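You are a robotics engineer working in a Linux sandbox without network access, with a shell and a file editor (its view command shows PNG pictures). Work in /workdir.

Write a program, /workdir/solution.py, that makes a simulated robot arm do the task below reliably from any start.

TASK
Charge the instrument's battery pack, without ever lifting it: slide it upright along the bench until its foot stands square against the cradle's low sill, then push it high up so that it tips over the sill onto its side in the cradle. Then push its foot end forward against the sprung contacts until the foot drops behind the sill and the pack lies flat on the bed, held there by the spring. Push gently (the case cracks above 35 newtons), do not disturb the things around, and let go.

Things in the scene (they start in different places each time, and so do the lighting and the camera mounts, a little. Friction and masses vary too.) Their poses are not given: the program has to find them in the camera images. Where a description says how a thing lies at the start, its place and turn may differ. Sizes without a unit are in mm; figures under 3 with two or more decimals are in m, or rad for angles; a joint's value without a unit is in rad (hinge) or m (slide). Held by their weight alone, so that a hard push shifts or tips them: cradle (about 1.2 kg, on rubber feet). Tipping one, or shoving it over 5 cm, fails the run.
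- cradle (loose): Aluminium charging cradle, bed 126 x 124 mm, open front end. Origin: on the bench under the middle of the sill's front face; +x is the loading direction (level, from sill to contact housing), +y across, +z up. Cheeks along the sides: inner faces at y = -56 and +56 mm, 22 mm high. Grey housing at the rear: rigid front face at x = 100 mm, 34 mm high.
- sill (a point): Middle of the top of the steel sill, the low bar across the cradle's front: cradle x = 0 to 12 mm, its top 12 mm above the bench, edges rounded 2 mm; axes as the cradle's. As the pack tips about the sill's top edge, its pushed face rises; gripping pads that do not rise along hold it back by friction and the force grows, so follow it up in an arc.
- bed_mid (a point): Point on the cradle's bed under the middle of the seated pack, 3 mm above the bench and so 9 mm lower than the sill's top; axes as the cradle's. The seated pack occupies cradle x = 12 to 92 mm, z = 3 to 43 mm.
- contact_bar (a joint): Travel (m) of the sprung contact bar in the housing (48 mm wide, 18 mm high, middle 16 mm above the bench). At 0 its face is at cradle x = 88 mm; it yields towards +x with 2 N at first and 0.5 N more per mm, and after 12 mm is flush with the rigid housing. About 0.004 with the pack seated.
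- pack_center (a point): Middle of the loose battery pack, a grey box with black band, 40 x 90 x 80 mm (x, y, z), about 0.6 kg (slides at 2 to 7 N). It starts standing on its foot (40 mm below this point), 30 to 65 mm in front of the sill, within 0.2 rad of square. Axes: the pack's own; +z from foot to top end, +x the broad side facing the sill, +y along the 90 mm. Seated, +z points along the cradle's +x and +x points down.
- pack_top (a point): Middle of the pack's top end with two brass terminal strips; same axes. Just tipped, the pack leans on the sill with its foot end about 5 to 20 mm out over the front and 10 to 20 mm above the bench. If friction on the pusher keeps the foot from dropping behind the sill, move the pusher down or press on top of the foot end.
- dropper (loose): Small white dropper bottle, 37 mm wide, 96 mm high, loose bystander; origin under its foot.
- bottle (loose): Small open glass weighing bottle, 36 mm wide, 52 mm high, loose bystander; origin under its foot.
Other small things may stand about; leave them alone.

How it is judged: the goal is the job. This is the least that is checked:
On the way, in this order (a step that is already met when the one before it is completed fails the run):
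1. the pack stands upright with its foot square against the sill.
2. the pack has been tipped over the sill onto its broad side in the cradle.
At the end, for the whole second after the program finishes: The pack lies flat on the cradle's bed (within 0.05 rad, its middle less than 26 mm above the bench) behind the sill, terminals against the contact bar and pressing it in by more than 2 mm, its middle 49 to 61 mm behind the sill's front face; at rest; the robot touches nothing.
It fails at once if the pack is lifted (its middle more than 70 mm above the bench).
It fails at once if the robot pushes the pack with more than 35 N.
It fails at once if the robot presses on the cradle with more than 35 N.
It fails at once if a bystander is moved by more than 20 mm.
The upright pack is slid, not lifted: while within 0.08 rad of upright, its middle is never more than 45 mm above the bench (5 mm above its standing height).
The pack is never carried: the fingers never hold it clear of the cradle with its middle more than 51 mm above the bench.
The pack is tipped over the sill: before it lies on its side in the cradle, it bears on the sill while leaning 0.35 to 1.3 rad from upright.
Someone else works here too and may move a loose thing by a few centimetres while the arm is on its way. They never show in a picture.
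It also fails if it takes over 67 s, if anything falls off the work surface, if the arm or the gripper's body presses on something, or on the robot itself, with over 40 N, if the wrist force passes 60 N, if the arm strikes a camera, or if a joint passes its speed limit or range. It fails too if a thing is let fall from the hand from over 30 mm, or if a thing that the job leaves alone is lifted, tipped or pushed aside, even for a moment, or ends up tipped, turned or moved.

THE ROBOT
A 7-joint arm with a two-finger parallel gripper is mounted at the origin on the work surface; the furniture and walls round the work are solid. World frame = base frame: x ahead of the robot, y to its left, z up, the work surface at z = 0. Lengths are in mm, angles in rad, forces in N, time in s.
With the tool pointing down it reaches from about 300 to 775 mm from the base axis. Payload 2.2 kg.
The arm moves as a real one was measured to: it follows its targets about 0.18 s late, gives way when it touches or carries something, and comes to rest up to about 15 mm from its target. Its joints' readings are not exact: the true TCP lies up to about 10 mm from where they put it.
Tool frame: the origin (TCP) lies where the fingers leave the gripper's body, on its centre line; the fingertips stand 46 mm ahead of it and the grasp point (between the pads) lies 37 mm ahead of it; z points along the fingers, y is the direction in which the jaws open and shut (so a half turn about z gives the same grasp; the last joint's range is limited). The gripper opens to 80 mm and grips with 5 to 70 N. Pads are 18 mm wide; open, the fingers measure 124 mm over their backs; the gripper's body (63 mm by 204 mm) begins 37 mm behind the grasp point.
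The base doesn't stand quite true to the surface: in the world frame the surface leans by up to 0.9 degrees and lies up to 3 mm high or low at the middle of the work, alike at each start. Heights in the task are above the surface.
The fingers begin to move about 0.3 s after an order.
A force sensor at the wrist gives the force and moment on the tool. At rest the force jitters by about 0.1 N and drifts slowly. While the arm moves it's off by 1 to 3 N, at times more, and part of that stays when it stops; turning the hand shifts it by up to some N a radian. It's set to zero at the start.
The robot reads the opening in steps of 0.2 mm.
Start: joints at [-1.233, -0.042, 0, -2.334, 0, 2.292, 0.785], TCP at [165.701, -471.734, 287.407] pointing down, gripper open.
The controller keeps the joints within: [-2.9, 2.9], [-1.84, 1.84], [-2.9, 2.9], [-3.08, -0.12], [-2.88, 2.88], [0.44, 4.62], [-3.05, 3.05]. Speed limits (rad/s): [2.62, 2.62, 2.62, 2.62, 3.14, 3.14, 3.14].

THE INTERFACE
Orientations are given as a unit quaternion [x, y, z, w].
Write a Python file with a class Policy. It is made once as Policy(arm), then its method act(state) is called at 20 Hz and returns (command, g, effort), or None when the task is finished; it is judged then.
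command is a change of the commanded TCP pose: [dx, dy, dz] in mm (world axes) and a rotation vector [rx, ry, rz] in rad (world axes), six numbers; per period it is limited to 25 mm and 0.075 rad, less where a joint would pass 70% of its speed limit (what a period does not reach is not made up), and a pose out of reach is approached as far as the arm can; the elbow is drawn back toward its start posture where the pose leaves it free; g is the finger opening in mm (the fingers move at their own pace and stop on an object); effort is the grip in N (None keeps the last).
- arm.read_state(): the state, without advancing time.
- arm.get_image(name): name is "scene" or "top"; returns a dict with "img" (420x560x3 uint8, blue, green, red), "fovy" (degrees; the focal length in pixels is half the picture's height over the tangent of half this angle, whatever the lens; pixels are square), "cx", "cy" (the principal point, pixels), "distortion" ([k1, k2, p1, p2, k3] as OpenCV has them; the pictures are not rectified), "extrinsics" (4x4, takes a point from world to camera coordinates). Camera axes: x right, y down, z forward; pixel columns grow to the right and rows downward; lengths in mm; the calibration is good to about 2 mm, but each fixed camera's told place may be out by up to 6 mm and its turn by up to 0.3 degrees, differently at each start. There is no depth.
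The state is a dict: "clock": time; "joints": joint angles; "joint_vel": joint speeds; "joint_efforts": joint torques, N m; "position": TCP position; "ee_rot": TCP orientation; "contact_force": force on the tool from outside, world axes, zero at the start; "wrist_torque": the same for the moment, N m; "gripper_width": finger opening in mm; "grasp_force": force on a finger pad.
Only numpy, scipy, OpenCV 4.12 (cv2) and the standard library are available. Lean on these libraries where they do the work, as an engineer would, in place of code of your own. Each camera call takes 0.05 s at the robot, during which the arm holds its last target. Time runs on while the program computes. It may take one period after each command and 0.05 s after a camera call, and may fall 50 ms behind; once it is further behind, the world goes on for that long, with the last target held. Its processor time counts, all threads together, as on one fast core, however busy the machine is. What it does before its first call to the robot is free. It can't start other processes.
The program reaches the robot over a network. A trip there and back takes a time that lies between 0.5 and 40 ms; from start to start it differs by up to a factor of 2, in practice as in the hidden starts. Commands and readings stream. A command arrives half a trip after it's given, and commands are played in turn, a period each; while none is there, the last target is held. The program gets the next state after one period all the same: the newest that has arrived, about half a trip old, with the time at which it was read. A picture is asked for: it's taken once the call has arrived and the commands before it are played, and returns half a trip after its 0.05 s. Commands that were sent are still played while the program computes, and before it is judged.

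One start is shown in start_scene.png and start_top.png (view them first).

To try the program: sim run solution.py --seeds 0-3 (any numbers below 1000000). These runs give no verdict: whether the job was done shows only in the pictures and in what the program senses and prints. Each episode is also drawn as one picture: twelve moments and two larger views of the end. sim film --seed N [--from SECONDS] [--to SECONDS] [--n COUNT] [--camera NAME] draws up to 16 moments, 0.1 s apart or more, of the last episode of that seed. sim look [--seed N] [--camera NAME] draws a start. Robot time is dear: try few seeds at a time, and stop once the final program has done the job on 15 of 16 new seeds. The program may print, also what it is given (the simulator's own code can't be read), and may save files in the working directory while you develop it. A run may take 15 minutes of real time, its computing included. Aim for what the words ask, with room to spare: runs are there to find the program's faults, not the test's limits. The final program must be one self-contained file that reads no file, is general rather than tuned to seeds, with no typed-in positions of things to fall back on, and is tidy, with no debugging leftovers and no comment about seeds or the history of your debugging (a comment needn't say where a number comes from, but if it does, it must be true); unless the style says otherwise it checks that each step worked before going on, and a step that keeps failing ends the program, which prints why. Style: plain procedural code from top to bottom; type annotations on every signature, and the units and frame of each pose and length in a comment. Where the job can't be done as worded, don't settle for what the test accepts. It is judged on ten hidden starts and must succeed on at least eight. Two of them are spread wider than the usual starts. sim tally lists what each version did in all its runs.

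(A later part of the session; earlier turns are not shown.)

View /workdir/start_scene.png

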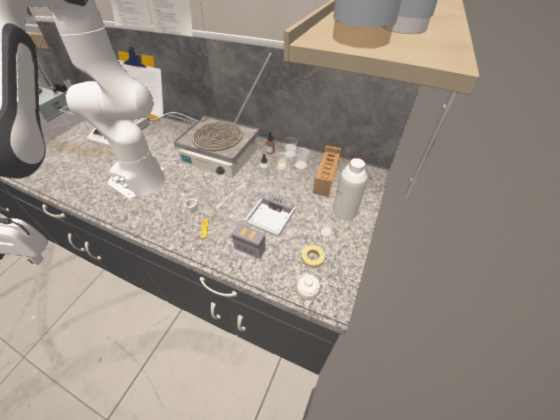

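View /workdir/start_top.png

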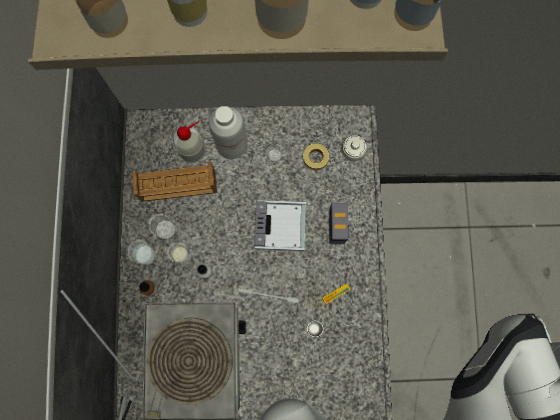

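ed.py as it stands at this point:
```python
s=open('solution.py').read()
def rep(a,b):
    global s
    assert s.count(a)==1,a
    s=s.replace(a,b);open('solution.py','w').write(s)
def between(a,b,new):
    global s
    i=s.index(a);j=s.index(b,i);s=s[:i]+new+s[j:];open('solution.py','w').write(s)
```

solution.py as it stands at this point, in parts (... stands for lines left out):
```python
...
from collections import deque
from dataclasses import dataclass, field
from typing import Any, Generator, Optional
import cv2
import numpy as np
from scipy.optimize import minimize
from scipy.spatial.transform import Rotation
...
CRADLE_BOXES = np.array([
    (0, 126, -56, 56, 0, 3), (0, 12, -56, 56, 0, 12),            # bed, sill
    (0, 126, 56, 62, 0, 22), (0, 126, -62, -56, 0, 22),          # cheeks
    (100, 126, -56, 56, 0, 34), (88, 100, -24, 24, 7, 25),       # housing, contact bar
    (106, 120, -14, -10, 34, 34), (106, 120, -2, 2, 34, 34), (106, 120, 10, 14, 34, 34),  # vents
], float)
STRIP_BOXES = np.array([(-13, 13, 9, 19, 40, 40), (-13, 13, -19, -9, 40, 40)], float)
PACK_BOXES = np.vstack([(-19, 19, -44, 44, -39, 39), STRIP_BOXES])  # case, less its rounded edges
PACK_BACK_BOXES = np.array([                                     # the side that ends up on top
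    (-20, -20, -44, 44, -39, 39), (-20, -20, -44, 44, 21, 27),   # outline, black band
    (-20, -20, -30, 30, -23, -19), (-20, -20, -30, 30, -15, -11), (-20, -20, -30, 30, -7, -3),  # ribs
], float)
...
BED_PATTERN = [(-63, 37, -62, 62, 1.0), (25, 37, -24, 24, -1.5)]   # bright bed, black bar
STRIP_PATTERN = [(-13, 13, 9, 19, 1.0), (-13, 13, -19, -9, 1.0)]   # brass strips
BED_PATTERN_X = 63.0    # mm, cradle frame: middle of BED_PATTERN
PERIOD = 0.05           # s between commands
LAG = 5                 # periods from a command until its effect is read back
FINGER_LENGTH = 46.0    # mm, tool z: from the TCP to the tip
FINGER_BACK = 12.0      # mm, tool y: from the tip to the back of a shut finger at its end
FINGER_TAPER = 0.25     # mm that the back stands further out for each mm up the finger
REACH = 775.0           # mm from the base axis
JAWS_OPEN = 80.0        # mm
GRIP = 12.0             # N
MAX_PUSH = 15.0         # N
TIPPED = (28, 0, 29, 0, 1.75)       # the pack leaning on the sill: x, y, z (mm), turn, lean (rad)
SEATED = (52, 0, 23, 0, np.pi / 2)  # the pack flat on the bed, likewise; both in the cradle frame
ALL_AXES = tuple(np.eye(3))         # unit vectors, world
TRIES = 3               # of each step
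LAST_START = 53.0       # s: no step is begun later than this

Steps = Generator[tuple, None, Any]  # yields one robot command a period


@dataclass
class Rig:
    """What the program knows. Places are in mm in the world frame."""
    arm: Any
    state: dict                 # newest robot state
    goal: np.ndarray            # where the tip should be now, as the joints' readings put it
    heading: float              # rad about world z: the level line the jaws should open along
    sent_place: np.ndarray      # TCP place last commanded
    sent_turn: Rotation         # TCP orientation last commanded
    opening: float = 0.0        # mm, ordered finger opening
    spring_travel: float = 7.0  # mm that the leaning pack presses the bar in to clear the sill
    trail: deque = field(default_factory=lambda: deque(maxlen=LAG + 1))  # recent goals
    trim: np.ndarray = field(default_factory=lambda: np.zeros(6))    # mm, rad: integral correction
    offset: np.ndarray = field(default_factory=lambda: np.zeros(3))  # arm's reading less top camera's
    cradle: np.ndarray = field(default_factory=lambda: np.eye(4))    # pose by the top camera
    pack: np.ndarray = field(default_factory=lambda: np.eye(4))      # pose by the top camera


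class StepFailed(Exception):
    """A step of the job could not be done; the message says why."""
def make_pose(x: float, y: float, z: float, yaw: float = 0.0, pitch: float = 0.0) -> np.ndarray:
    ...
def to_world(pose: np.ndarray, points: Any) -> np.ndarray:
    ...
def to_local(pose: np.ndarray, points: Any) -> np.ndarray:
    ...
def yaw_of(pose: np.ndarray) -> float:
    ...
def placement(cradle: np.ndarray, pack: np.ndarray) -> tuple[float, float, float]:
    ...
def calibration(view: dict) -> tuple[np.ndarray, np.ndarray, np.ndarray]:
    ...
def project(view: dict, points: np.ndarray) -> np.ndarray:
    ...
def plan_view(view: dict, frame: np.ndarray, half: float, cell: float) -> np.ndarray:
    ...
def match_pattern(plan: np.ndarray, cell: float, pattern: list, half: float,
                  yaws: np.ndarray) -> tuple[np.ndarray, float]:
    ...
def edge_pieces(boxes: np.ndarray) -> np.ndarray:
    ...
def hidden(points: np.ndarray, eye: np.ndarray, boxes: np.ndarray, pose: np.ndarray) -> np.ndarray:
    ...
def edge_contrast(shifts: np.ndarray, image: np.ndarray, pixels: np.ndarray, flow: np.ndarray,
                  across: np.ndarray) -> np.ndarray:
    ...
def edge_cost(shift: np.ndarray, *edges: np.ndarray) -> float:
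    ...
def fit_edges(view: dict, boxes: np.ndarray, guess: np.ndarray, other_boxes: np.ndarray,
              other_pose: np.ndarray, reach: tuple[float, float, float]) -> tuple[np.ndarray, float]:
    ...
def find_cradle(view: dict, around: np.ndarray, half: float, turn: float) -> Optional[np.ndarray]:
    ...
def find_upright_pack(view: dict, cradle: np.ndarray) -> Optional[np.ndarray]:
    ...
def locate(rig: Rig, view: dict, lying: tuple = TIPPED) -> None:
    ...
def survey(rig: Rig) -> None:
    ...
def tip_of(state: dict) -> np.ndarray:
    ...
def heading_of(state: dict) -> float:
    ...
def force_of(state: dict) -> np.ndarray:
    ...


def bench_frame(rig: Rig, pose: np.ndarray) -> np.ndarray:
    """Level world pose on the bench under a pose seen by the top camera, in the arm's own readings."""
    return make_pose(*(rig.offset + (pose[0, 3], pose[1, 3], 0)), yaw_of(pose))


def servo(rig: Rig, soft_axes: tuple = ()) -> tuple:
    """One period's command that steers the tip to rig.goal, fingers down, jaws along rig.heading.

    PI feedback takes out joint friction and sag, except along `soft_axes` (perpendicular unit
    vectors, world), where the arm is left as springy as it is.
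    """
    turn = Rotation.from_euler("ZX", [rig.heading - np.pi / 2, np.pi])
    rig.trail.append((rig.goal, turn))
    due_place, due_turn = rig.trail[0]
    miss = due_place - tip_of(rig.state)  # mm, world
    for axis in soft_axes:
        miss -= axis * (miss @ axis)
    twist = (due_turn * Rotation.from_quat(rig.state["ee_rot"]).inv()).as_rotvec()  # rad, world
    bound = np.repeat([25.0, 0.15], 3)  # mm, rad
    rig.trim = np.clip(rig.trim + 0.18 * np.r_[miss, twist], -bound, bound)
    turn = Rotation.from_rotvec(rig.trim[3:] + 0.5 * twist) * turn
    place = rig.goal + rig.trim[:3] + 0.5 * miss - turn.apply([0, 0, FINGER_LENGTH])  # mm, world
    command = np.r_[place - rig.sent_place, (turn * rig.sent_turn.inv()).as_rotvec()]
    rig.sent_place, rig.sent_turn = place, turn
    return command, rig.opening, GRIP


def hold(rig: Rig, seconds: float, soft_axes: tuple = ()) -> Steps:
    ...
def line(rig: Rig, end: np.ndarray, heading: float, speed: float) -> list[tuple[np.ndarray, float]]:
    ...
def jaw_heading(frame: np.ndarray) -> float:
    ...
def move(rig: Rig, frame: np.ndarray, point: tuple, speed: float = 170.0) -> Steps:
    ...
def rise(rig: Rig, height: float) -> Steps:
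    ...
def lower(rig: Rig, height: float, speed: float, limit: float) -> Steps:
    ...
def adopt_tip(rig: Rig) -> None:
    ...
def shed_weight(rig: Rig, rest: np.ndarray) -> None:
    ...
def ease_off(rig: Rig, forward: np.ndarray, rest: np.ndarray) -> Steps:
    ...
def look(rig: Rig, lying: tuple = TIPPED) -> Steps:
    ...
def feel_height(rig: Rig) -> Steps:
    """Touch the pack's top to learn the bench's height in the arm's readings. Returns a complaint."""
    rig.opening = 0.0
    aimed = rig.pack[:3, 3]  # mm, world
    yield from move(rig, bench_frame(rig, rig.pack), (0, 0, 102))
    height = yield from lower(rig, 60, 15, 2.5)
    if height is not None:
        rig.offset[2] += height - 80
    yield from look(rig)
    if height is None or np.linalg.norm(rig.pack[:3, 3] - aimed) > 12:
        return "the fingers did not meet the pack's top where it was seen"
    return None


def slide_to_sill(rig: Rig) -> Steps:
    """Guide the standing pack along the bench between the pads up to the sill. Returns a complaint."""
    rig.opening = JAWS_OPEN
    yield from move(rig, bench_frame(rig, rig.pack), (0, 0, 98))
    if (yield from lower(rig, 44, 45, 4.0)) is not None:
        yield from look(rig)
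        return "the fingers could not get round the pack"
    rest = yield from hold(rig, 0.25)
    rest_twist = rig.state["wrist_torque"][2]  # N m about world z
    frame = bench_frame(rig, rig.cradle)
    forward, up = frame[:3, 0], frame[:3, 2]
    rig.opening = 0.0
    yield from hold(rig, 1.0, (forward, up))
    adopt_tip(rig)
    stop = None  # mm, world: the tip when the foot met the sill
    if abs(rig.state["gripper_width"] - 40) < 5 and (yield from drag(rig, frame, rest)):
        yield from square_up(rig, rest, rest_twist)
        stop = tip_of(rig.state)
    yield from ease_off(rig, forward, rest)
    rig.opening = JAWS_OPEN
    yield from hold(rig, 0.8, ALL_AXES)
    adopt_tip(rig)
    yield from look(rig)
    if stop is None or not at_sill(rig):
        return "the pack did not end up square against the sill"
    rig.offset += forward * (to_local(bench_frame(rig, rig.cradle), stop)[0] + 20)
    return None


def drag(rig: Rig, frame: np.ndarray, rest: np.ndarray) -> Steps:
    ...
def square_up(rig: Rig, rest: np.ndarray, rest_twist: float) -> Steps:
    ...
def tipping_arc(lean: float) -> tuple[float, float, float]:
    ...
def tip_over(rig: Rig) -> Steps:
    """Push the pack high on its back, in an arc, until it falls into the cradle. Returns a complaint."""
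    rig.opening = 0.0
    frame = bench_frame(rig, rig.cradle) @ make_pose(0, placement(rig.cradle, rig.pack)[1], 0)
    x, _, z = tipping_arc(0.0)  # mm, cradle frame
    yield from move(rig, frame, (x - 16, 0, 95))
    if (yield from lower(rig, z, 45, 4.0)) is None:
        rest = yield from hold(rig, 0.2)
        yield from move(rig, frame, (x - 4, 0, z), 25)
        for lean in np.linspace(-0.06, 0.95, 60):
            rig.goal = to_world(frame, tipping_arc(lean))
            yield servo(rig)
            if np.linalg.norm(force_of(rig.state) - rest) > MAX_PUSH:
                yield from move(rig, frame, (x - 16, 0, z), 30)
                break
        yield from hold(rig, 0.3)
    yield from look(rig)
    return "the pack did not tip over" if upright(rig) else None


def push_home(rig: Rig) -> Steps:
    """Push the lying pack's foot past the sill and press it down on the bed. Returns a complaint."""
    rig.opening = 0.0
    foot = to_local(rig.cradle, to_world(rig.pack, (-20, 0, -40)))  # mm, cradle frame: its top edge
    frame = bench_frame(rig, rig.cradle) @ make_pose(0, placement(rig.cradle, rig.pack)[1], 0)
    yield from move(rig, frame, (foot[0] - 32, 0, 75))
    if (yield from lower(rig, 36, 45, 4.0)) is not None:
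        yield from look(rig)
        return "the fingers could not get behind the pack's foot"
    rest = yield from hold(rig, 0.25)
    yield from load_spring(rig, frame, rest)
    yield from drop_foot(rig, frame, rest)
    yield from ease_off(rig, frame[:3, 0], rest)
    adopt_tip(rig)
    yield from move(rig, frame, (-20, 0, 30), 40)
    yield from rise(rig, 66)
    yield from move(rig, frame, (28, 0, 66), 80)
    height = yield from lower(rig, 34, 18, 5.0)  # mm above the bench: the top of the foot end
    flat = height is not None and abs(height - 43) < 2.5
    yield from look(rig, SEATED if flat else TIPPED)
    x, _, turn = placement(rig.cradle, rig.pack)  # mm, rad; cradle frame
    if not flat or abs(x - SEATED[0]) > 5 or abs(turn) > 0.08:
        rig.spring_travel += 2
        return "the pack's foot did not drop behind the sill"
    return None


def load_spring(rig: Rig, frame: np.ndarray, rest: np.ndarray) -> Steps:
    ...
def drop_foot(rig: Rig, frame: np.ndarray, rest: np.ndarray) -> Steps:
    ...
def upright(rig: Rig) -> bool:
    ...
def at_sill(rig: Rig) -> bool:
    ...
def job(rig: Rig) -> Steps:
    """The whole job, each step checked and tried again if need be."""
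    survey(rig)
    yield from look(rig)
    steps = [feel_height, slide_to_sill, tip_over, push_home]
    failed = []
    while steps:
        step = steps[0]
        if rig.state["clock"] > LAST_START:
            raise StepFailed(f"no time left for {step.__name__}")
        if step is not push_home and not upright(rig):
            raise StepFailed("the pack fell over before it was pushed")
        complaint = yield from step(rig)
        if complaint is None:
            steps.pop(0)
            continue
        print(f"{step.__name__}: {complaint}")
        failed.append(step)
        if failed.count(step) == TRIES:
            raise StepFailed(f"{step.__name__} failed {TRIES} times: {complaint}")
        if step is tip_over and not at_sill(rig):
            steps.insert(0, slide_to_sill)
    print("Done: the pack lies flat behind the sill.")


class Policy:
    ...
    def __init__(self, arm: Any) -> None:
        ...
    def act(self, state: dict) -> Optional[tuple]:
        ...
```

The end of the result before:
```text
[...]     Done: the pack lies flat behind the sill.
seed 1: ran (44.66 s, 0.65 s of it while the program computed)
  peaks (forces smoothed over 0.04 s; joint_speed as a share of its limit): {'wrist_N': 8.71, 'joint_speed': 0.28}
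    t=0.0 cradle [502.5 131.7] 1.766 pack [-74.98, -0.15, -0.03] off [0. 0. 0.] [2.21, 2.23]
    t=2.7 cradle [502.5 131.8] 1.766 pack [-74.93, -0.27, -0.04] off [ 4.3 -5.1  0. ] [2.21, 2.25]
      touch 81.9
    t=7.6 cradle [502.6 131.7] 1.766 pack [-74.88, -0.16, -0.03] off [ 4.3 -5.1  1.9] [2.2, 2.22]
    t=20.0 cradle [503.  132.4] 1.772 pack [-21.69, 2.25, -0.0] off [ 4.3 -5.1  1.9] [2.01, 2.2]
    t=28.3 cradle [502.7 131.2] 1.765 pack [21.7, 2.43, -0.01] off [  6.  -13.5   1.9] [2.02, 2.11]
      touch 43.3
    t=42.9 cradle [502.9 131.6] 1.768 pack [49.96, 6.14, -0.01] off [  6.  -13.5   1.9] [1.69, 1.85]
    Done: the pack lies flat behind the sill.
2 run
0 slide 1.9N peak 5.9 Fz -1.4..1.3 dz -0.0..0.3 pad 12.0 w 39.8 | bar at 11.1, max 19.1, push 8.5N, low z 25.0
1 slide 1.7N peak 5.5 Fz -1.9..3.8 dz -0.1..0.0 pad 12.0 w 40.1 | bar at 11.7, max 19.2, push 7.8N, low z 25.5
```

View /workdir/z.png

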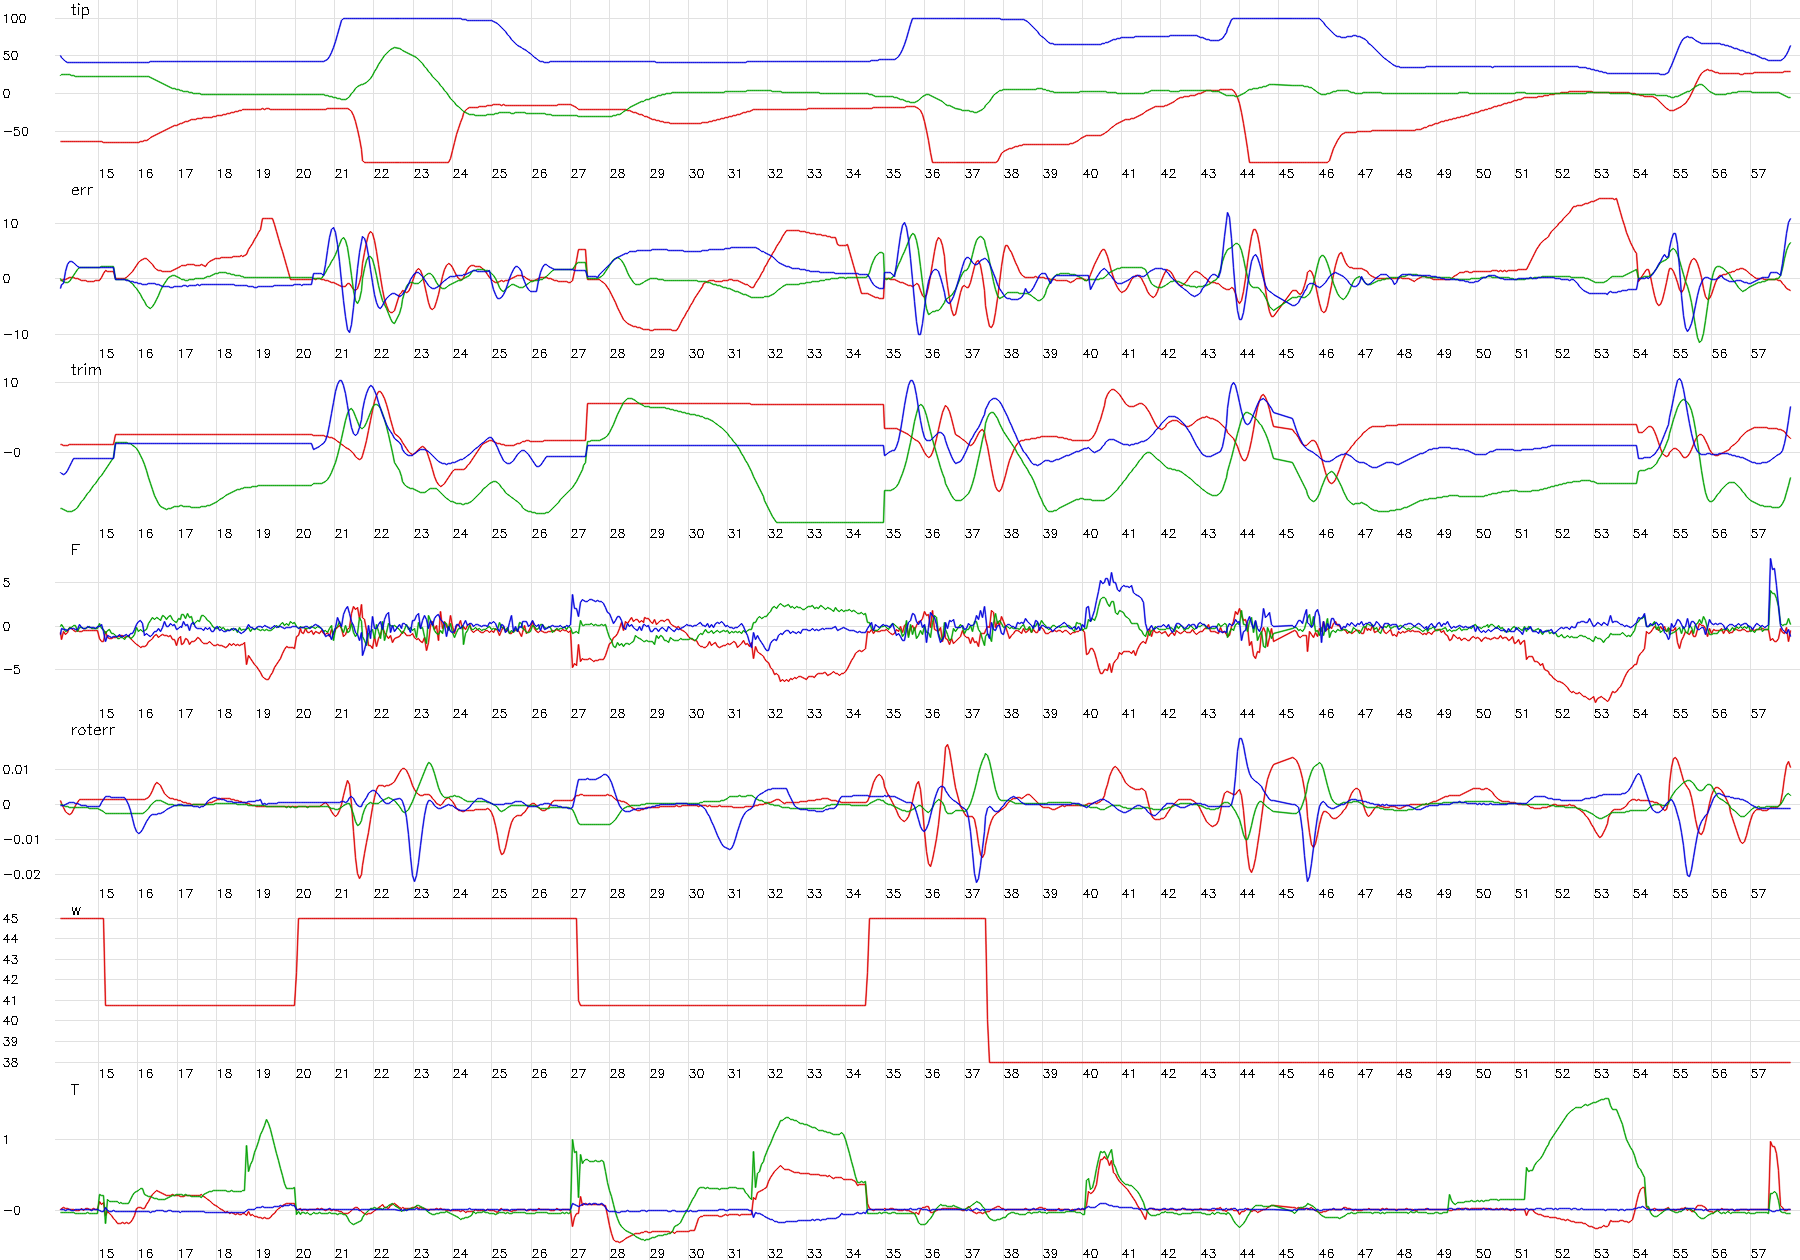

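```bash
cd /workdir; python3 - <<'E'
from ed import *
rep('LAST_START = 53.0','LAST_START = 52.0');rep('lower(rig, 44, 45, 4.0)','lower(rig, 44, 40, 4.0)')
rep('''        return "the pack's foot did not drop behind the sill"
''','''        return "the pack's foot did not drop behind the sill"
    print(f"Seated: middle {x:.1f} mm behind the sill's front, top {height:.1f} mm above the bench.")
''')
rep('''    print("Done: the pack lies flat behind the sill.")\n''','')
between('MAX_PUSH = 15.0','Steps = Gen','''MAX_PUSH = 15.0         # N
TRIES = 3               # of each step
LAST_START = 52.0       # s: no step is begun later than this

TIPPED = (28, 0, 29, 0, 1.75)       # the pack leaning on the sill: x, y, z (mm), turn, lean (rad)
SEATED = (52, 0, 23, 0, np.pi / 2)  # the pack flat on the bed, likewise; both in the cradle frame
ALL_AXES = tuple(np.eye(3))         # unit vectors, world

''')
rep("# arm's reading less top camera's","# mm: arm's reading less camera's")
rep('''"""What the program knows. Places are in mm in the world frame."""''','''"""What the program knows. Places and poses are in mm in the world frame."""''')
rep('''"""The whole job, each step checked and tried again if need be."""''','''"""The whole job. Each step ends with a look and returns None if it worked, else a complaint."""''')
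rep('''    frame = bench_frame(rig, rig.cradle)
''','''    frame = bench_frame(rig, rig.cradle)  # world pose
''')
s=open('solution.py').read()
s=s.replace("frame = bench_frame(rig, rig.cradle) @ make_pose(0, placement(rig.cradle, rig.pack)[1], 0)","frame = push_frame(rig)  # world pose")
s=s.replace('def servo(','''def push_frame(rig: Rig) -> np.ndarray:
    """The cradle's world pose (mm) in the arm's readings, shifted across to the pack's centre line."""
    return bench_frame(rig, rig.cradle) @ make_pose(0, placement(rig.cradle, rig.pack)[1], 0)


def servo(''')
import re
s=re.sub(r'(rest = yield from hold\(rig, [0-9.]+\))\n',r'\1  # N, world\n',s)
s=s.replace("height = yield from lower(rig, 60, 15, 2.5)\n","height = yield from lower(rig, 60, 15, 2.5)  # mm above the bench\n")
# order the job section so that each function comes before its use
i=s.index('def look(');j=s.index('class Policy')
F={re.match(r'def (\w+)',b).group(1):b for b in s[i:j].strip().split('\n\n\n')}
order='upright at_sill look feel_height drag square_up slide_to_sill tipping_arc tip_over load_spring drop_foot push_home job'.split();assert set(order)==set(F)
open('solution.py','w').write(s[:i]+'\n\n\n'.join(F[k] for k in order)+'\n\n\n'+s[j:])
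E
sed -n '1,75p;195,700p' solution.py
```

```text
"""Load a battery pack into its cradle: slide it to the sill, tip it over, push it home.

Units throughout: mm, rad, N, s. A "pose" is a 4x4 matrix that takes points from a thing's own
frame to the world (robot base) frame. Cradle frame: origin on the bench under the middle of the
sill's front face, +x the loading direction, +z up. Pack frame: origin at its middle, +z from foot
to top end, +x the broad side that faces the sill. "Tip" is the point midway between the fingertips.
"""
from collections import deque
from dataclasses import dataclass, field
from typing import Any, Generator, Optional

import cv2
import numpy as np
from scipy.optimize import minimize
from scipy.spatial.transform import Rotation

cv2.setNumThreads(1)

# Shapes as boxes (x0, x1, y0, y1, z0, z1) in mm, each in its thing's own frame.
CRADLE_BOXES = np.array([
    (0, 126, -56, 56, 0, 3), (0, 12, -56, 56, 0, 12),            # bed, sill
    (0, 126, 56, 62, 0, 22), (0, 126, -62, -56, 0, 22),          # cheeks
    (100, 126, -56, 56, 0, 34), (88, 100, -24, 24, 7, 25),       # housing, contact bar
    (106, 120, -14, -10, 34, 34), (106, 120, -2, 2, 34, 34), (106, 120, 10, 14, 34, 34),  # vents
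], float)
STRIP_BOXES = np.array([(-13, 13, 9, 19, 40, 40), (-13, 13, -19, -9, 40, 40)], float)
PACK_BOXES = np.vstack([(-19, 19, -44, 44, -39, 39), STRIP_BOXES])  # case, less its rounded edges
PACK_BACK_BOXES = np.array([                                     # the side that ends up on top
    (-20, -20, -44, 44, -39, 39), (-20, -20, -44, 44, 21, 27),   # outline, black band
    (-20, -20, -30, 30, -23, -19), (-20, -20, -30, 30, -15, -11), (-20, -20, -30, 30, -7, -3),  # ribs
], float)

# Looks from above as rectangles (x0, x1, y0, y1 in mm about the pattern's middle, value).
BED_PATTERN = [(-63, 37, -62, 62, 1.0), (25, 37, -24, 24, -1.5)]   # bright bed, black bar
STRIP_PATTERN = [(-13, 13, 9, 19, 1.0), (-13, 13, -19, -9, 1.0)]   # brass strips
BED_PATTERN_X = 63.0    # mm, cradle frame: middle of BED_PATTERN

PERIOD = 0.05           # s between commands
LAG = 5                 # periods from a command until its effect is read back
FINGER_LENGTH = 46.0    # mm, tool z: from the TCP to the tip
FINGER_BACK = 12.0      # mm, tool y: from the tip to the back of a shut finger at its end
FINGER_TAPER = 0.25     # mm that the back stands further out for each mm up the finger
REACH = 775.0           # mm from the base axis
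JAWS_OPEN = 80.0        # mm
GRIP = 12.0             # N
MAX_PUSH = 15.0         # N
TRIES = 3               # of each step
LAST_START = 52.0       # s: no step is begun later than this

TIPPED = (28, 0, 29, 0, 1.75)       # the pack leaning on the sill: x, y, z (mm), turn, lean (rad)
SEATED = (52, 0, 23, 0, np.pi / 2)  # the pack flat on the bed, likewise; both in the cradle frame
ALL_AXES = tuple(np.eye(3))         # unit vectors, world

Steps = Generator[tuple, None, Any]  # yields one robot command a period


@dataclass
class Rig:
    """What the program knows. Places and poses are in mm in the world frame."""
    arm: Any
    state: dict                 # newest robot state
    goal: np.ndarray            # where the tip should be now, as the joints' readings put it
    heading: float              # rad about world z: the level line the jaws should open along
    sent_place: np.ndarray      # TCP place last commanded
    sent_turn: Rotation         # TCP orientation last commanded
    opening: float = 0.0        # mm, ordered finger opening
    spring_travel: float = 7.0  # mm that the leaning pack presses the bar in to clear the sill
    trail: deque = field(default_factory=lambda: deque(maxlen=LAG + 1))  # recent goals
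    trim: np.ndarray = field(default_factory=lambda: np.zeros(6))    # mm, rad: integral correction
    offset: np.ndarray = field(default_factory=lambda: np.zeros(3))  # mm: arm's reading less camera's
    cradle: np.ndarray = field(default_factory=lambda: np.eye(4))    # pose by the top camera
    pack: np.ndarray = field(default_factory=lambda: np.eye(4))      # pose by the top camera


class StepFailed(Exception):
def edge_cost(shift: np.ndarray, *edges: np.ndarray) -> float:
    """edge_contrast of one shift, negated for the minimiser."""
    return -float(edge_contrast(shift, *edges)[0])


def fit_edges(view: dict, boxes: np.ndarray, guess: np.ndarray, other_boxes: np.ndarray,
              other_pose: np.ndarray, reach: tuple[float, float, float]) -> tuple[np.ndarray, float]:
    """Slide and turn a thing on the bench until its visible edges lie on the picture's.

    Poses are in the world; `reach` is how far to search along and across the guess's heading (mm)
    and in turn (rad). Returns the pose and its edge contrast as a multiple of that of wrong poses.
    """
    lever = 50.0  # mm: turns are searched as arcs at this radius
    level = make_pose(*guess[:3, 3], yaw_of(guess))  # world pose of the search frame
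    eye = to_local(calibration(view)[2], np.zeros(3))  # mm, world
    points = to_world(guess, edge_pieces(boxes))  # mm, world
    covered = hidden(points, eye, boxes, guess) | hidden(points, eye, other_boxes, other_pose)
    points = to_local(level, points[~covered.any(1)].reshape(-1, 3))  # mm, search frame
    nudges = np.eye(4), make_pose(1, 0, 0), make_pose(0, 1, 0), make_pose(0, 0, 0, 1 / lever)
    pixels, *nudged = (project(view, to_world(level @ nudge, points)).reshape(-1, 4, 2)
                       for nudge in nudges)
    along = pixels[:, 3:] - pixels[:, :1]
    across = 0.7 * along[..., ::-1] * (1, -1) / np.linalg.norm(along, axis=-1, keepdims=True)  # px
    edges = view["img"].astype(np.float32), pixels, np.array(nudged) - pixels, across.astype(np.float32)
    ticks = [2.0 * np.arange(-round(span / 2), round(span / 2) + 1)
             for span in (reach[0], reach[1], reach[2] * lever)]
    grid = np.stack(np.meshgrid(*ticks), -1).reshape(-1, 3)  # mm, search frame
    start = grid[np.argmax(edge_contrast(grid, *edges))]
    best = minimize(edge_cost, start, edges, "Nelder-Mead", options={
        "initial_simplex": np.vstack([start, start + np.eye(3)]), "xatol": 0.1, "fatol": 0.01})
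    wrong = best.x + [(x, y, 0) for x in (-9, -6, 6, 9) for y in (-12, -9, 9, 12)]  # mm
    move = make_pose(best.x[0], best.x[1], 0, best.x[2] / lever)
    pose = level @ move @ np.linalg.inv(level) @ guess
    return pose, float(-best.fun / edge_contrast(wrong, *edges).mean())


def find_cradle(view: dict, around: np.ndarray, half: float, turn: float) -> Optional[np.ndarray]:
    """Rough world pose of the empty cradle within +-half mm and +-turn rad of a world pose."""
    frame = around @ make_pose(0, 0, 15)  # world pose of a plane at about the cradle's mid height
    plan = plan_view(view, frame, half, 4).mean(2)
    base = to_local(frame, np.zeros(3))  # mm, plan frame
    y, x = np.indices(plan.shape) * 4 - half  # mm, plan frame
    plan[np.hypot(x - base[0], y - base[1]) > REACH] = np.median(plan)
    found, score = match_pattern(plan, 4, BED_PATTERN, 80, np.arange(-turn, turn, 0.08))
    return around @ found @ make_pose(-BED_PATTERN_X, 0, 0) if score > 0.55 else None


def find_upright_pack(view: dict, cradle: np.ndarray) -> Optional[np.ndarray]:
    """Rough world pose of the pack standing before the cradle (world pose), from its brass strips."""
    frame = cradle @ make_pose(-70, 0, 80)  # world pose of the plane of the pack's top end
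    plan = plan_view(view, frame, 135, 1.5)
    brass = (plan[..., 2] - plan[..., 0]) / (plan.sum(2) + 30)
    found, score = match_pattern(brass, 1.5, STRIP_PATTERN, 33, np.arange(-0.8, 0.81, 0.08))
    return frame @ found @ make_pose(0, 0, -40) if score > 0.8 else None


def locate(rig: Rig, view: dict, lying: tuple = TIPPED) -> None:
    """Update the world poses of cradle and pack from a top picture, starting from the last ones.

    A pack that is not standing is looked for near `lying` (TIPPED or SEATED).
    """
    pack = find_upright_pack(view, rig.cradle)
    if pack is not None:
        cradle = find_cradle(view, rig.cradle, 240, 0.6)
        if cradle is None:
            raise StepFailed("the cradle is no longer in sight")
        rig.cradle, _ = fit_edges(view, CRADLE_BOXES, cradle, PACK_BOXES, pack, (6, 6, 0.08))
        rig.pack, _ = fit_edges(view, STRIP_BOXES, pack, CRADLE_BOXES, rig.cradle, (0, 0, 0.08))
        return
    guess = make_pose(*lying)  # cradle frame
    cradle, contrast = fit_edges(view, CRADLE_BOXES, rig.cradle, PACK_BOXES, rig.cradle @ guess,
                                 (40, 40, 0.12))
    if contrast < 1.3:
        raise StepFailed("the cradle is no longer in sight")
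    pack, contrast = fit_edges(view, PACK_BACK_BOXES, cradle @ guess, CRADLE_BOXES, cradle, (26, 12, 0.2))
    if contrast < 1.3:
        raise StepFailed("the pack is neither standing before the cradle nor lying in it")
    rig.cradle, rig.pack = cradle, pack


def survey(rig: Rig) -> None:
    """Find cradle and pack from the start posture, and split the difference between the cameras."""
    top, scene = rig.arm.get_image("top"), rig.arm.get_image("scene")
    eye, ahead = to_local(calibration(top)[2], [(0, 0, 0), (0, 0, 1)])  # mm, world
    middle = eye + (ahead - eye) * eye[2] / (eye[2] - ahead[2])  # mm, world: mid-picture on the bench
    cradle = find_cradle(top, make_pose(*middle), 380, np.pi)
    if cradle is None:
        raise StepFailed("no cradle in sight")
    rig.cradle = cradle
    locate(rig, top)
    pack, contrast = fit_edges(scene, PACK_BOXES, rig.pack, CRADLE_BOXES, rig.cradle, (24, 24, 0))
    if contrast > 1.5:
        rig.offset = (pack[:3, 3] - rig.pack[:3, 3]) / 2


# ---------------------------------------------------------------- motion

def tip_of(state: dict) -> np.ndarray:
    """The tip (mm, world) as the joints' readings put it."""
    return state["position"] + Rotation.from_quat(state["ee_rot"]).apply([0, 0, FINGER_LENGTH])


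def heading_of(state: dict) -> float:
    """The line the jaws open along (rad about world z) as the joints' readings put it."""
    jaws = Rotation.from_quat(state["ee_rot"]).apply([0, -1, 0])  # unit vector, world
    return float(np.arctan2(jaws[1], jaws[0]))


def force_of(state: dict) -> np.ndarray:
    """Force on the tool (N, world axes)."""
    return np.array(state["contact_force"], float)


def bench_frame(rig: Rig, pose: np.ndarray) -> np.ndarray:
    """Level world pose on the bench under a pose seen by the top camera, in the arm's own readings."""
    return make_pose(*(rig.offset + (pose[0, 3], pose[1, 3], 0)), yaw_of(pose))


def push_frame(rig: Rig) -> np.ndarray:
    """The cradle's world pose (mm) in the arm's readings, shifted across to the pack's centre line."""
    return bench_frame(rig, rig.cradle) @ make_pose(0, placement(rig.cradle, rig.pack)[1], 0)


def servo(rig: Rig, soft_axes: tuple = ()) -> tuple:
    """One period's command that steers the tip to rig.goal, fingers down, jaws along rig.heading.

    PI feedback takes out joint friction and sag, except along `soft_axes` (perpendicular unit
    vectors, world), where the arm is left as springy as it is.
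    """
    turn = Rotation.from_euler("ZX", [rig.heading - np.pi / 2, np.pi])
    rig.trail.append((rig.goal, turn))
    due_place, due_turn = rig.trail[0]
    miss = due_place - tip_of(rig.state)  # mm, world
    for axis in soft_axes:
        miss -= axis * (miss @ axis)
    twist = (due_turn * Rotation.from_quat(rig.state["ee_rot"]).inv()).as_rotvec()  # rad, world
    bound = np.repeat([25.0, 0.15], 3)  # mm, rad
    rig.trim = np.clip(rig.trim + 0.18 * np.r_[miss, twist], -bound, bound)
    turn = Rotation.from_rotvec(rig.trim[3:] + 0.5 * twist) * turn
    place = rig.goal + rig.trim[:3] + 0.5 * miss - turn.apply([0, 0, FINGER_LENGTH])  # mm, world
    command = np.r_[place - rig.sent_place, (turn * rig.sent_turn.inv()).as_rotvec()]
    rig.sent_place, rig.sent_turn = place, turn
    return command, rig.opening, GRIP


def hold(rig: Rig, seconds: float, soft_axes: tuple = ()) -> Steps:
    """Keep the goal for a while. Returns the mean force (N, world) over the last 0.2 s."""
    forces = []
    for _ in range(round(seconds / PERIOD)):
        yield servo(rig, soft_axes)
        forces.append(force_of(rig.state))
    return np.mean(forces[-4:], axis=0)


def line(rig: Rig, end: np.ndarray, heading: float, speed: float) -> list[tuple[np.ndarray, float]]:
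    """Eased goals (mm, world) and headings (rad), one a period, to `end` at a mean speed (mm/s)."""
    seconds = max(np.linalg.norm(end - rig.goal) / speed, abs(heading - rig.heading) / 0.8, 0.3)
    share = np.linspace(0, 1, round(seconds / PERIOD) + 1)[1:]
    return [(rig.goal + (end - rig.goal) * s, rig.heading + (heading - rig.heading) * s)
            for s in share * share * (3 - 2 * share)]


def jaw_heading(frame: np.ndarray) -> float:
    """Of the two headings (rad, world) along a world pose's x axis, the one that suits the wrist."""
    easy = np.arctan2(frame[1, 3], frame[0, 3]) + np.pi / 2
    return float(easy + (yaw_of(frame) - easy + np.pi / 2) % np.pi - np.pi / 2)


def move(rig: Rig, frame: np.ndarray, point: tuple, speed: float = 170.0) -> Steps:
    """Move the tip through free air to a point (mm, in the level world pose `frame`)."""
    for rig.goal, rig.heading in line(rig, to_world(frame, point), jaw_heading(frame), speed):
        yield servo(rig)


def rise(rig: Rig, height: float) -> Steps:
    """Raise the tip straight up to at least `height` (mm above the bench)."""
    end = np.r_[rig.goal[:2], max(rig.goal[2], rig.offset[2] + height)]  # mm, world
    for rig.goal, rig.heading in line(rig, end, rig.heading, 100):
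        yield servo(rig)


def lower(rig: Rig, height: float, speed: float, limit: float) -> Steps:
    """Lower the tip to `height` (mm above the bench) at `speed` (mm/s), feeling its way.

    Returns None if the way was free, else the height (mm above the bench) where it met `limit` (N).
    """
    rest = yield from hold(rig, 0.45)  # N, world
    floor = rig.offset[2] + height  # mm, world z
    for _ in range(round((rig.goal[2] - floor) / (speed * PERIOD)) + LAG):
        rig.goal = np.r_[rig.goal[:2], max(floor, rig.goal[2] - speed * PERIOD)]
        yield servo(rig)
        if force_of(rig.state)[2] - rest[2] > limit:
            rig.goal = np.r_[rig.goal[:2], tip_of(rig.state)[2]]
            rig.trail.clear()
            return float(rig.goal[2] - rig.offset[2])
    return None


def adopt_tip(rig: Rig) -> None:
    """Make the tip's present place the goal, after contact has held it back from the old one."""
    tip = tip_of(rig.state)
    rig.trim[:3] += rig.goal - tip
    rig.goal = tip
    rig.trail.clear()


def shed_weight(rig: Rig, rest: np.ndarray) -> None:
    """Shift the goal's height so that the hand neither lifts nor presses (rest: N, world, empty hand)."""
    rig.goal = rig.goal + (0, 0, 0.12 * (force_of(rig.state)[2] - rest[2]))


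def ease_off(rig: Rig, forward: np.ndarray, rest: np.ndarray) -> Steps:
    """Draw back against `forward` (unit vector, world) until the force is near `rest` (N, world)."""
    for _ in range(30):
        if (rest - force_of(rig.state)) @ forward < 3.0:
            break
        rig.goal = rig.goal - forward * 25 * PERIOD
        shed_weight(rig, rest)
        yield servo(rig, ALL_AXES)


# ---------------------------------------------------------------- the job

def upright(rig: Rig) -> bool:
    """Whether the pack was last seen standing."""
    return bool(rig.pack[2, 2] > 0.9)


def at_sill(rig: Rig) -> bool:
    """Whether the pack was last seen standing square against the sill, between the cheeks."""
    x, y, turn = placement(rig.cradle, rig.pack)  # mm, mm, rad; cradle frame
    return upright(rig) and abs(x + 20) < 5 and abs(y) < 7 and abs(turn) < 0.07


def look(rig: Rig, lying: tuple = TIPPED) -> Steps:
    """Swing the arm out of the top camera's way and locate cradle and pack (see locate)."""
    yield from rise(rig, 105)
    x, y = rig.pack[:2, 3]  # mm, world
    radius = min(np.hypot(x, y), 560)  # mm from the base axis
    bearing = np.arctan2(y, x) - 230 / radius  # rad, world: 230 mm to the right of the pack
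    aside = make_pose(radius * np.cos(bearing), radius * np.sin(bearing), 0, yaw_of(rig.cradle))
    yield from move(rig, aside, (0, 0, 120), 220)
    yield from hold(rig, 0.15)
    locate(rig, rig.arm.get_image("top"), lying)


def feel_height(rig: Rig) -> Steps:
    """Touch the pack's top to learn the bench's height in the arm's readings. Returns a complaint."""
    rig.opening = 0.0
    aimed = rig.pack[:3, 3]  # mm, world
    yield from move(rig, bench_frame(rig, rig.pack), (0, 0, 102))
    height = yield from lower(rig, 60, 15, 2.5)  # mm above the bench
    if height is not None:
        rig.offset[2] += height - 80
    yield from look(rig)
    if height is None or np.linalg.norm(rig.pack[:3, 3] - aimed) > 12:
        return "the fingers did not meet the pack's top where it was seen"
    return None


def drag(rig: Rig, frame: np.ndarray, rest: np.ndarray) -> Steps:
    """Line the gripped pack up with the cradle (world pose `frame`), then slide it on until it stops.

    The height follows the force, so the pack's weight stays on the bench. `rest` is the force
    (N, world) on the empty hand. Returns whether the push rose above that of free sliding.
    """
    forward, up = frame[:3, 0], frame[:3, 2]
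    start = to_local(frame, rig.goal)[0]  # mm, cradle x of the pack's middle
    run_up = -38 if start < -42 else start - 28  # mm, cradle x; from close by it first backs off
    path = line(rig, to_world(frame, (run_up, 0, 44)), jaw_heading(frame), 20)
    lined_up, heading = path[-1]  # mm, rad; world
    path += [(lined_up + forward * 13 * PERIOD * count, heading) for count in range(1, 100)]
    places, pushes = [], []  # mm along the cradle's x; N
    for goal, rig.heading in path:
        load = force_of(rig.state) - rest  # N, world
        places.append(to_local(frame, tip_of(rig.state))[0])
        pushes.append(np.linalg.norm(load[:2]))
        sliding = [push for x, push in zip(places, pushes)
                   if max(min(places) + 2, places[-1] - 10) < x < places[-1] - 2]
        if -load @ forward > (np.median(sliding) + 3.3 if sliding else 11):
            return True
        if places[-1] > -6 or np.linalg.norm(load) > MAX_PUSH:
            break
        rig.goal = np.r_[goal[:2], rig.goal[2]]
        shed_weight(rig, rest)
        yield servo(rig, (forward, up))
    return False


def square_up(rig: Rig, rest: np.ndarray, rest_twist: float) -> Steps:
    """Turn the gripped pack with the sill's moment until both ends of its foot touch the sill.

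    `rest` and `rest_twist` are the force (N, world) and moment (N m about z) on the empty hand.
    """
    sense = np.sign(rig.state["wrist_torque"][2] - rest_twist)
    for _ in range(30):
        if sense * (rig.state["wrist_torque"][2] - rest_twist) < 0.1:
            break
        rig.heading += sense * 0.03 * PERIOD
        shed_weight(rig, rest)
        yield servo(rig, ALL_AXES)
    rig.heading = heading_of(rig.state)
    rig.trim[5] = 0.0
    rig.trail.clear()


def slide_to_sill(rig: Rig) -> Steps:
    """Guide the standing pack along the bench between the pads up to the sill. Returns a complaint."""
    rig.opening = JAWS_OPEN
    yield from move(rig, bench_frame(rig, rig.pack), (0, 0, 98))
    if (yield from lower(rig, 44, 40, 4.0)) is not None:
        yield from look(rig)
        return "the fingers could not get round the pack"
    rest = yield from hold(rig, 0.25)  # N, world
    rest_twist = rig.state["wrist_torque"][2]  # N m about world z
    frame = bench_frame(rig, rig.cradle)  # world pose
    forward, up = frame[:3, 0], frame[:3, 2]
    rig.opening = 0.0
    yield from hold(rig, 1.0, (forward, up))
    adopt_tip(rig)
    stop = None  # mm, world: the tip when the foot met the sill
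    if abs(rig.state["gripper_width"] - 40) < 5 and (yield from drag(rig, frame, rest)):
        yield from square_up(rig, rest, rest_twist)
        stop = tip_of(rig.state)
    yield from ease_off(rig, forward, rest)
    rig.opening = JAWS_OPEN
    yield from hold(rig, 0.8, ALL_AXES)
    adopt_tip(rig)
    yield from look(rig)
    if stop is None or not at_sill(rig):
        return "the pack did not end up square against the sill"
    rig.offset += forward * (to_local(bench_frame(rig, rig.cradle), stop)[0] + 20)
    return None


def tipping_arc(lean: float) -> tuple[float, float, float]:
    """Tip (mm, cradle frame) on a spot high on the pack's back as it leans (rad) on the sill."""
    spot = 66.0  # mm above the pack's foot
    toe = 2 - (2 + 10 * np.sin(lean)) / np.cos(lean)  # mm, cradle x of the foot's edge on the bench
    return (toe - 40 * np.cos(lean) + spot * np.sin(lean) - FINGER_BACK, 0.0,
            40 * np.sin(lean) + spot * np.cos(lean))


def tip_over(rig: Rig) -> Steps:
    """Push the pack high on its back, in an arc, until it falls into the cradle. Returns a complaint."""
    rig.opening = 0.0
    frame = push_frame(rig)  # world pose
    x, _, z = tipping_arc(0.0)  # mm, cradle frame
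    yield from move(rig, frame, (x - 16, 0, 95))
    if (yield from lower(rig, z, 45, 4.0)) is None:
        rest = yield from hold(rig, 0.2)  # N, world
        yield from move(rig, frame, (x - 4, 0, z), 25)
        for lean in np.linspace(-0.06, 0.95, 60):
            rig.goal = to_world(frame, tipping_arc(lean))
            yield servo(rig)
            if np.linalg.norm(force_of(rig.state) - rest) > MAX_PUSH:
                yield from move(rig, frame, (x - 16, 0, z), 30)
                break
        yield from hold(rig, 0.3)
    yield from look(rig)
    return "the pack did not tip over" if upright(rig) else None


def load_spring(rig: Rig, frame: np.ndarray, rest: np.ndarray) -> Steps:
    """Push the foot until the contact bar has yielded by rig.spring_travel.

    `frame` is the cradle's world pose, `rest` the force (N, world) on the empty hand.
    """
    forward = frame[:3, 0]
    sliding = [0.0]  # N: pushes just short of the bar
    met = 7.0  # mm, cradle x of the foot's top edge when the bar is met; found between 7 and 15
    for _ in range(150):
        x, _, z = to_local(frame, tip_of(rig.state))  # mm, cradle frame
        edge = x + FINGER_BACK + FINGER_TAPER * (52 - z)  # mm, cradle x of the foot's top edge
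        push = (rest - force_of(rig.state)) @ forward  # N
        if edge < 6:
            sliding = sliding[-4:] + [push]
        elif met < edge < 15 and push < np.median(sliding) + 1.3:
            met = edge
        if edge > met + rig.spring_travel or push > MAX_PUSH:
            return
        rig.goal = rig.goal + forward * 16 * PERIOD
        yield servo(rig, (forward,))


def drop_foot(rig: Rig, frame: np.ndarray, rest: np.ndarray) -> Steps:
    """Take the foot down with the finger, creeping on for as long as the sill holds it up.

    `frame` is the cradle's world pose, `rest` the force (N, world) on the empty hand.
    """
    forward, up = frame[:3, 0], frame[:3, 2]
    start = tip_of(rig.state)  # mm, world
    for _ in range(60):
        moved = tip_of(rig.state) - start  # mm, world
        load = force_of(rig.state) - rest  # N, world
        if moved[2] < -6 or moved @ forward > 5 or -load @ forward > MAX_PUSH:
            break
        rig.goal = rig.goal + (forward * 8 if load[2] > 4 else -up * 14) * PERIOD
        yield servo(rig, (forward, up))
    yield from hold(rig, 0.25, ALL_AXES)


def push_home(rig: Rig) -> Steps:
    """Push the lying pack's foot past the sill and press it down on the bed. Returns a complaint."""
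    rig.opening = 0.0
    foot = to_local(rig.cradle, to_world(rig.pack, (-20, 0, -40)))  # mm, cradle frame: its top edge
    frame = push_frame(rig)  # world pose
    yield from move(rig, frame, (foot[0] - 32, 0, 75))
    if (yield from lower(rig, 36, 45, 4.0)) is not None:
        yield from look(rig)
        return "the fingers could not get behind the pack's foot"
    rest = yield from hold(rig, 0.25)  # N, world
    yield from load_spring(rig, frame, rest)
    yield from drop_foot(rig, frame, rest)
    yield from ease_off(rig, frame[:3, 0], rest)
    adopt_tip(rig)
    yield from move(rig, frame, (-20, 0, 30), 40)
    yield from rise(rig, 66)
    yield from move(rig, frame, (28, 0, 66), 80)
    height = yield from lower(rig, 34, 18, 5.0)  # mm above the bench: the top of the foot end
    flat = height is not None and abs(height - 43) < 2.5
    yield from look(rig, SEATED if flat else TIPPED)
    x, _, turn = placement(rig.cradle, rig.pack)  # mm, rad; cradle frame
    if not flat or abs(x - SEATED[0]) > 5 or abs(turn) > 0.08:
        rig.spring_travel += 2
        return "the pack's foot did not drop behind the sill"
    print(f"Seated: middle {x:.1f} mm behind the sill's front, top {height:.1f} mm above the bench.")
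    return None


def job(rig: Rig) -> Steps:
    """The whole job. Each step ends with a look and returns None if it worked, else a complaint."""
    survey(rig)
    yield from look(rig)
    steps = [feel_height, slide_to_sill, tip_over, push_home]
    failed = []
    while steps:
        step = steps[0]
        if rig.state["clock"] > LAST_START:
            raise StepFailed(f"no time left for {step.__name__}")
        if step is not push_home and not upright(rig):
            raise StepFailed("the pack fell over before it was pushed")
        complaint = yield from step(rig)
        if complaint is None:
            steps.pop(0)
            continue
        print(f"{step.__name__}: {complaint}")
        failed.append(step)
        if failed.count(step) == TRIES:
            raise StepFailed(f"{step.__name__} failed {TRIES} times: {complaint}")
        if step is tip_over and not at_sill(rig):
            steps.insert(0, slide_to_sill)


class Policy:
    """Plays the job one command a period."""

    def __init__(self, arm: Any) -> None:
        state = arm.read_state()
        self.rig = Rig(arm, state, tip_of(state), heading_of(state),
                       np.array(state["position"], float), Rotation.from_quat(state["ee_rot"]))
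        self.steps = job(self.rig)

    def act(self, state: dict) -> Optional[tuple]:
        self.rig.state = state
        try:
            return next(self.steps, None)
        except StepFailed as failure:
            print(f"Stopped: {failure}.")
            return None
```

```bash
cd /workdir; python3 - <<'E'
from ed import *
rep('SEATED[0]) > 5','SEATED[0]) > 6');rep('# Looks from above as','# Appearance from above as')
rep('    move = make_pose(best.x[0], best.x[1], 0, best.x[2] / lever)\n','    shift = make_pose(best.x[0], best.x[1], 0, best.x[2] / lever)  # mm, search frame\n');rep('level @ move @ np.linalg.inv(level) @ guess','level @ shift @ np.linalg.inv(level) @ guess  # mm, world')
rep('guess = make_pose(*lying)  # cradle','guess = make_pose(*lying)  # mm, cradle')
rep('''    aside = make_pose(radius * np.cos(bearing), radius * np.sin(bearing), 0, yaw_of(rig.cradle))
''','''    aside = make_pose(radius * np.cos(bearing), radius * np.sin(bearing), 0,
                      yaw_of(rig.cradle))  # mm, world
''')
E
md5sum solution.py; sim run solution.py --seeds 100-105
```

```text
b069fffd736c5fa43a24daac5773a7e0  solution.py
seed 100: ran (44.38 s, 0.94 s of it while the program computed)
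  peaks (forces smoothed over 0.04 s; joint_speed as a share of its limit): {'wrist_N': 9.09, 'joint_speed': 0.28}
  printed:
    Seated: middle 50.3 mm behind the sill's front, top 43.9 mm above the bench.
seed 101: ran (44.73 s, 0.61 s of it while the program computed)
  peaks (forces smoothed over 0.04 s; joint_speed as a share of its limit): {'wrist_N': 8.9, 'joint_speed': 0.28}
  printed:
    Seated: middle 50.3 mm behind the sill's front, top 43.5 mm above the bench.
seed 102: ran (41.98 s, 0.73 s of it while the program computed)
  peaks (forces smoothed over 0.04 s; joint_speed as a share of its limit): {'wrist_N': 8.15, 'joint_speed': 0.26}
  printed:
    Seated: middle 51.5 mm behind the sill's front, top 43.7 mm above the bench.
seed 103: ran (43.27 s, 0.71 s of it while the program computed)
  peaks (forces smoothed over 0.04 s; joint_speed as a share of its limit): {'wrist_N': 8.71, 'joint_speed': 0.25}
  printed:
    Seated: middle 52.2 mm behind the sill's front, top 42.9 mm above the bench.
seed 104: ran (43.92 s, 0.95 s of it while the program computed)
  peaks (forces smoothed over 0.04 s; joint_speed as a share of its limit): {'wrist_N': 8.27, 'joint_speed': 0.26}
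  printed:
    Seated: middle 50.5 mm behind the sill's front, top 43.9 mm above the bench.
seed 105: ran (44.34 s, 0.55 s of it while the program computed)
  peaks (forces smoothed over 0.04 s; joint_speed as a share of its limit): {'wrist_N': 8.46, 'joint_speed': 0.25}
  printed:
    Seated: middle 49.4 mm behind the sill's front, top 43.4 mm above the bench.
seed 100 drawn, picture: /workdir/pics/film_35_100.png
seed 101 drawn, picture: /workdir/pics/film_35_101.png
seed 102 drawn, picture: /workdir/pics/film_35_102.png
seed 103 drawn, picture: /workdir/pics/film_35_103.png
seed 104 drawn, picture: /workdir/pics/film_35_104.png
seed 105 drawn, picture: /workdir/pics/film_35_105.png
6 run
```

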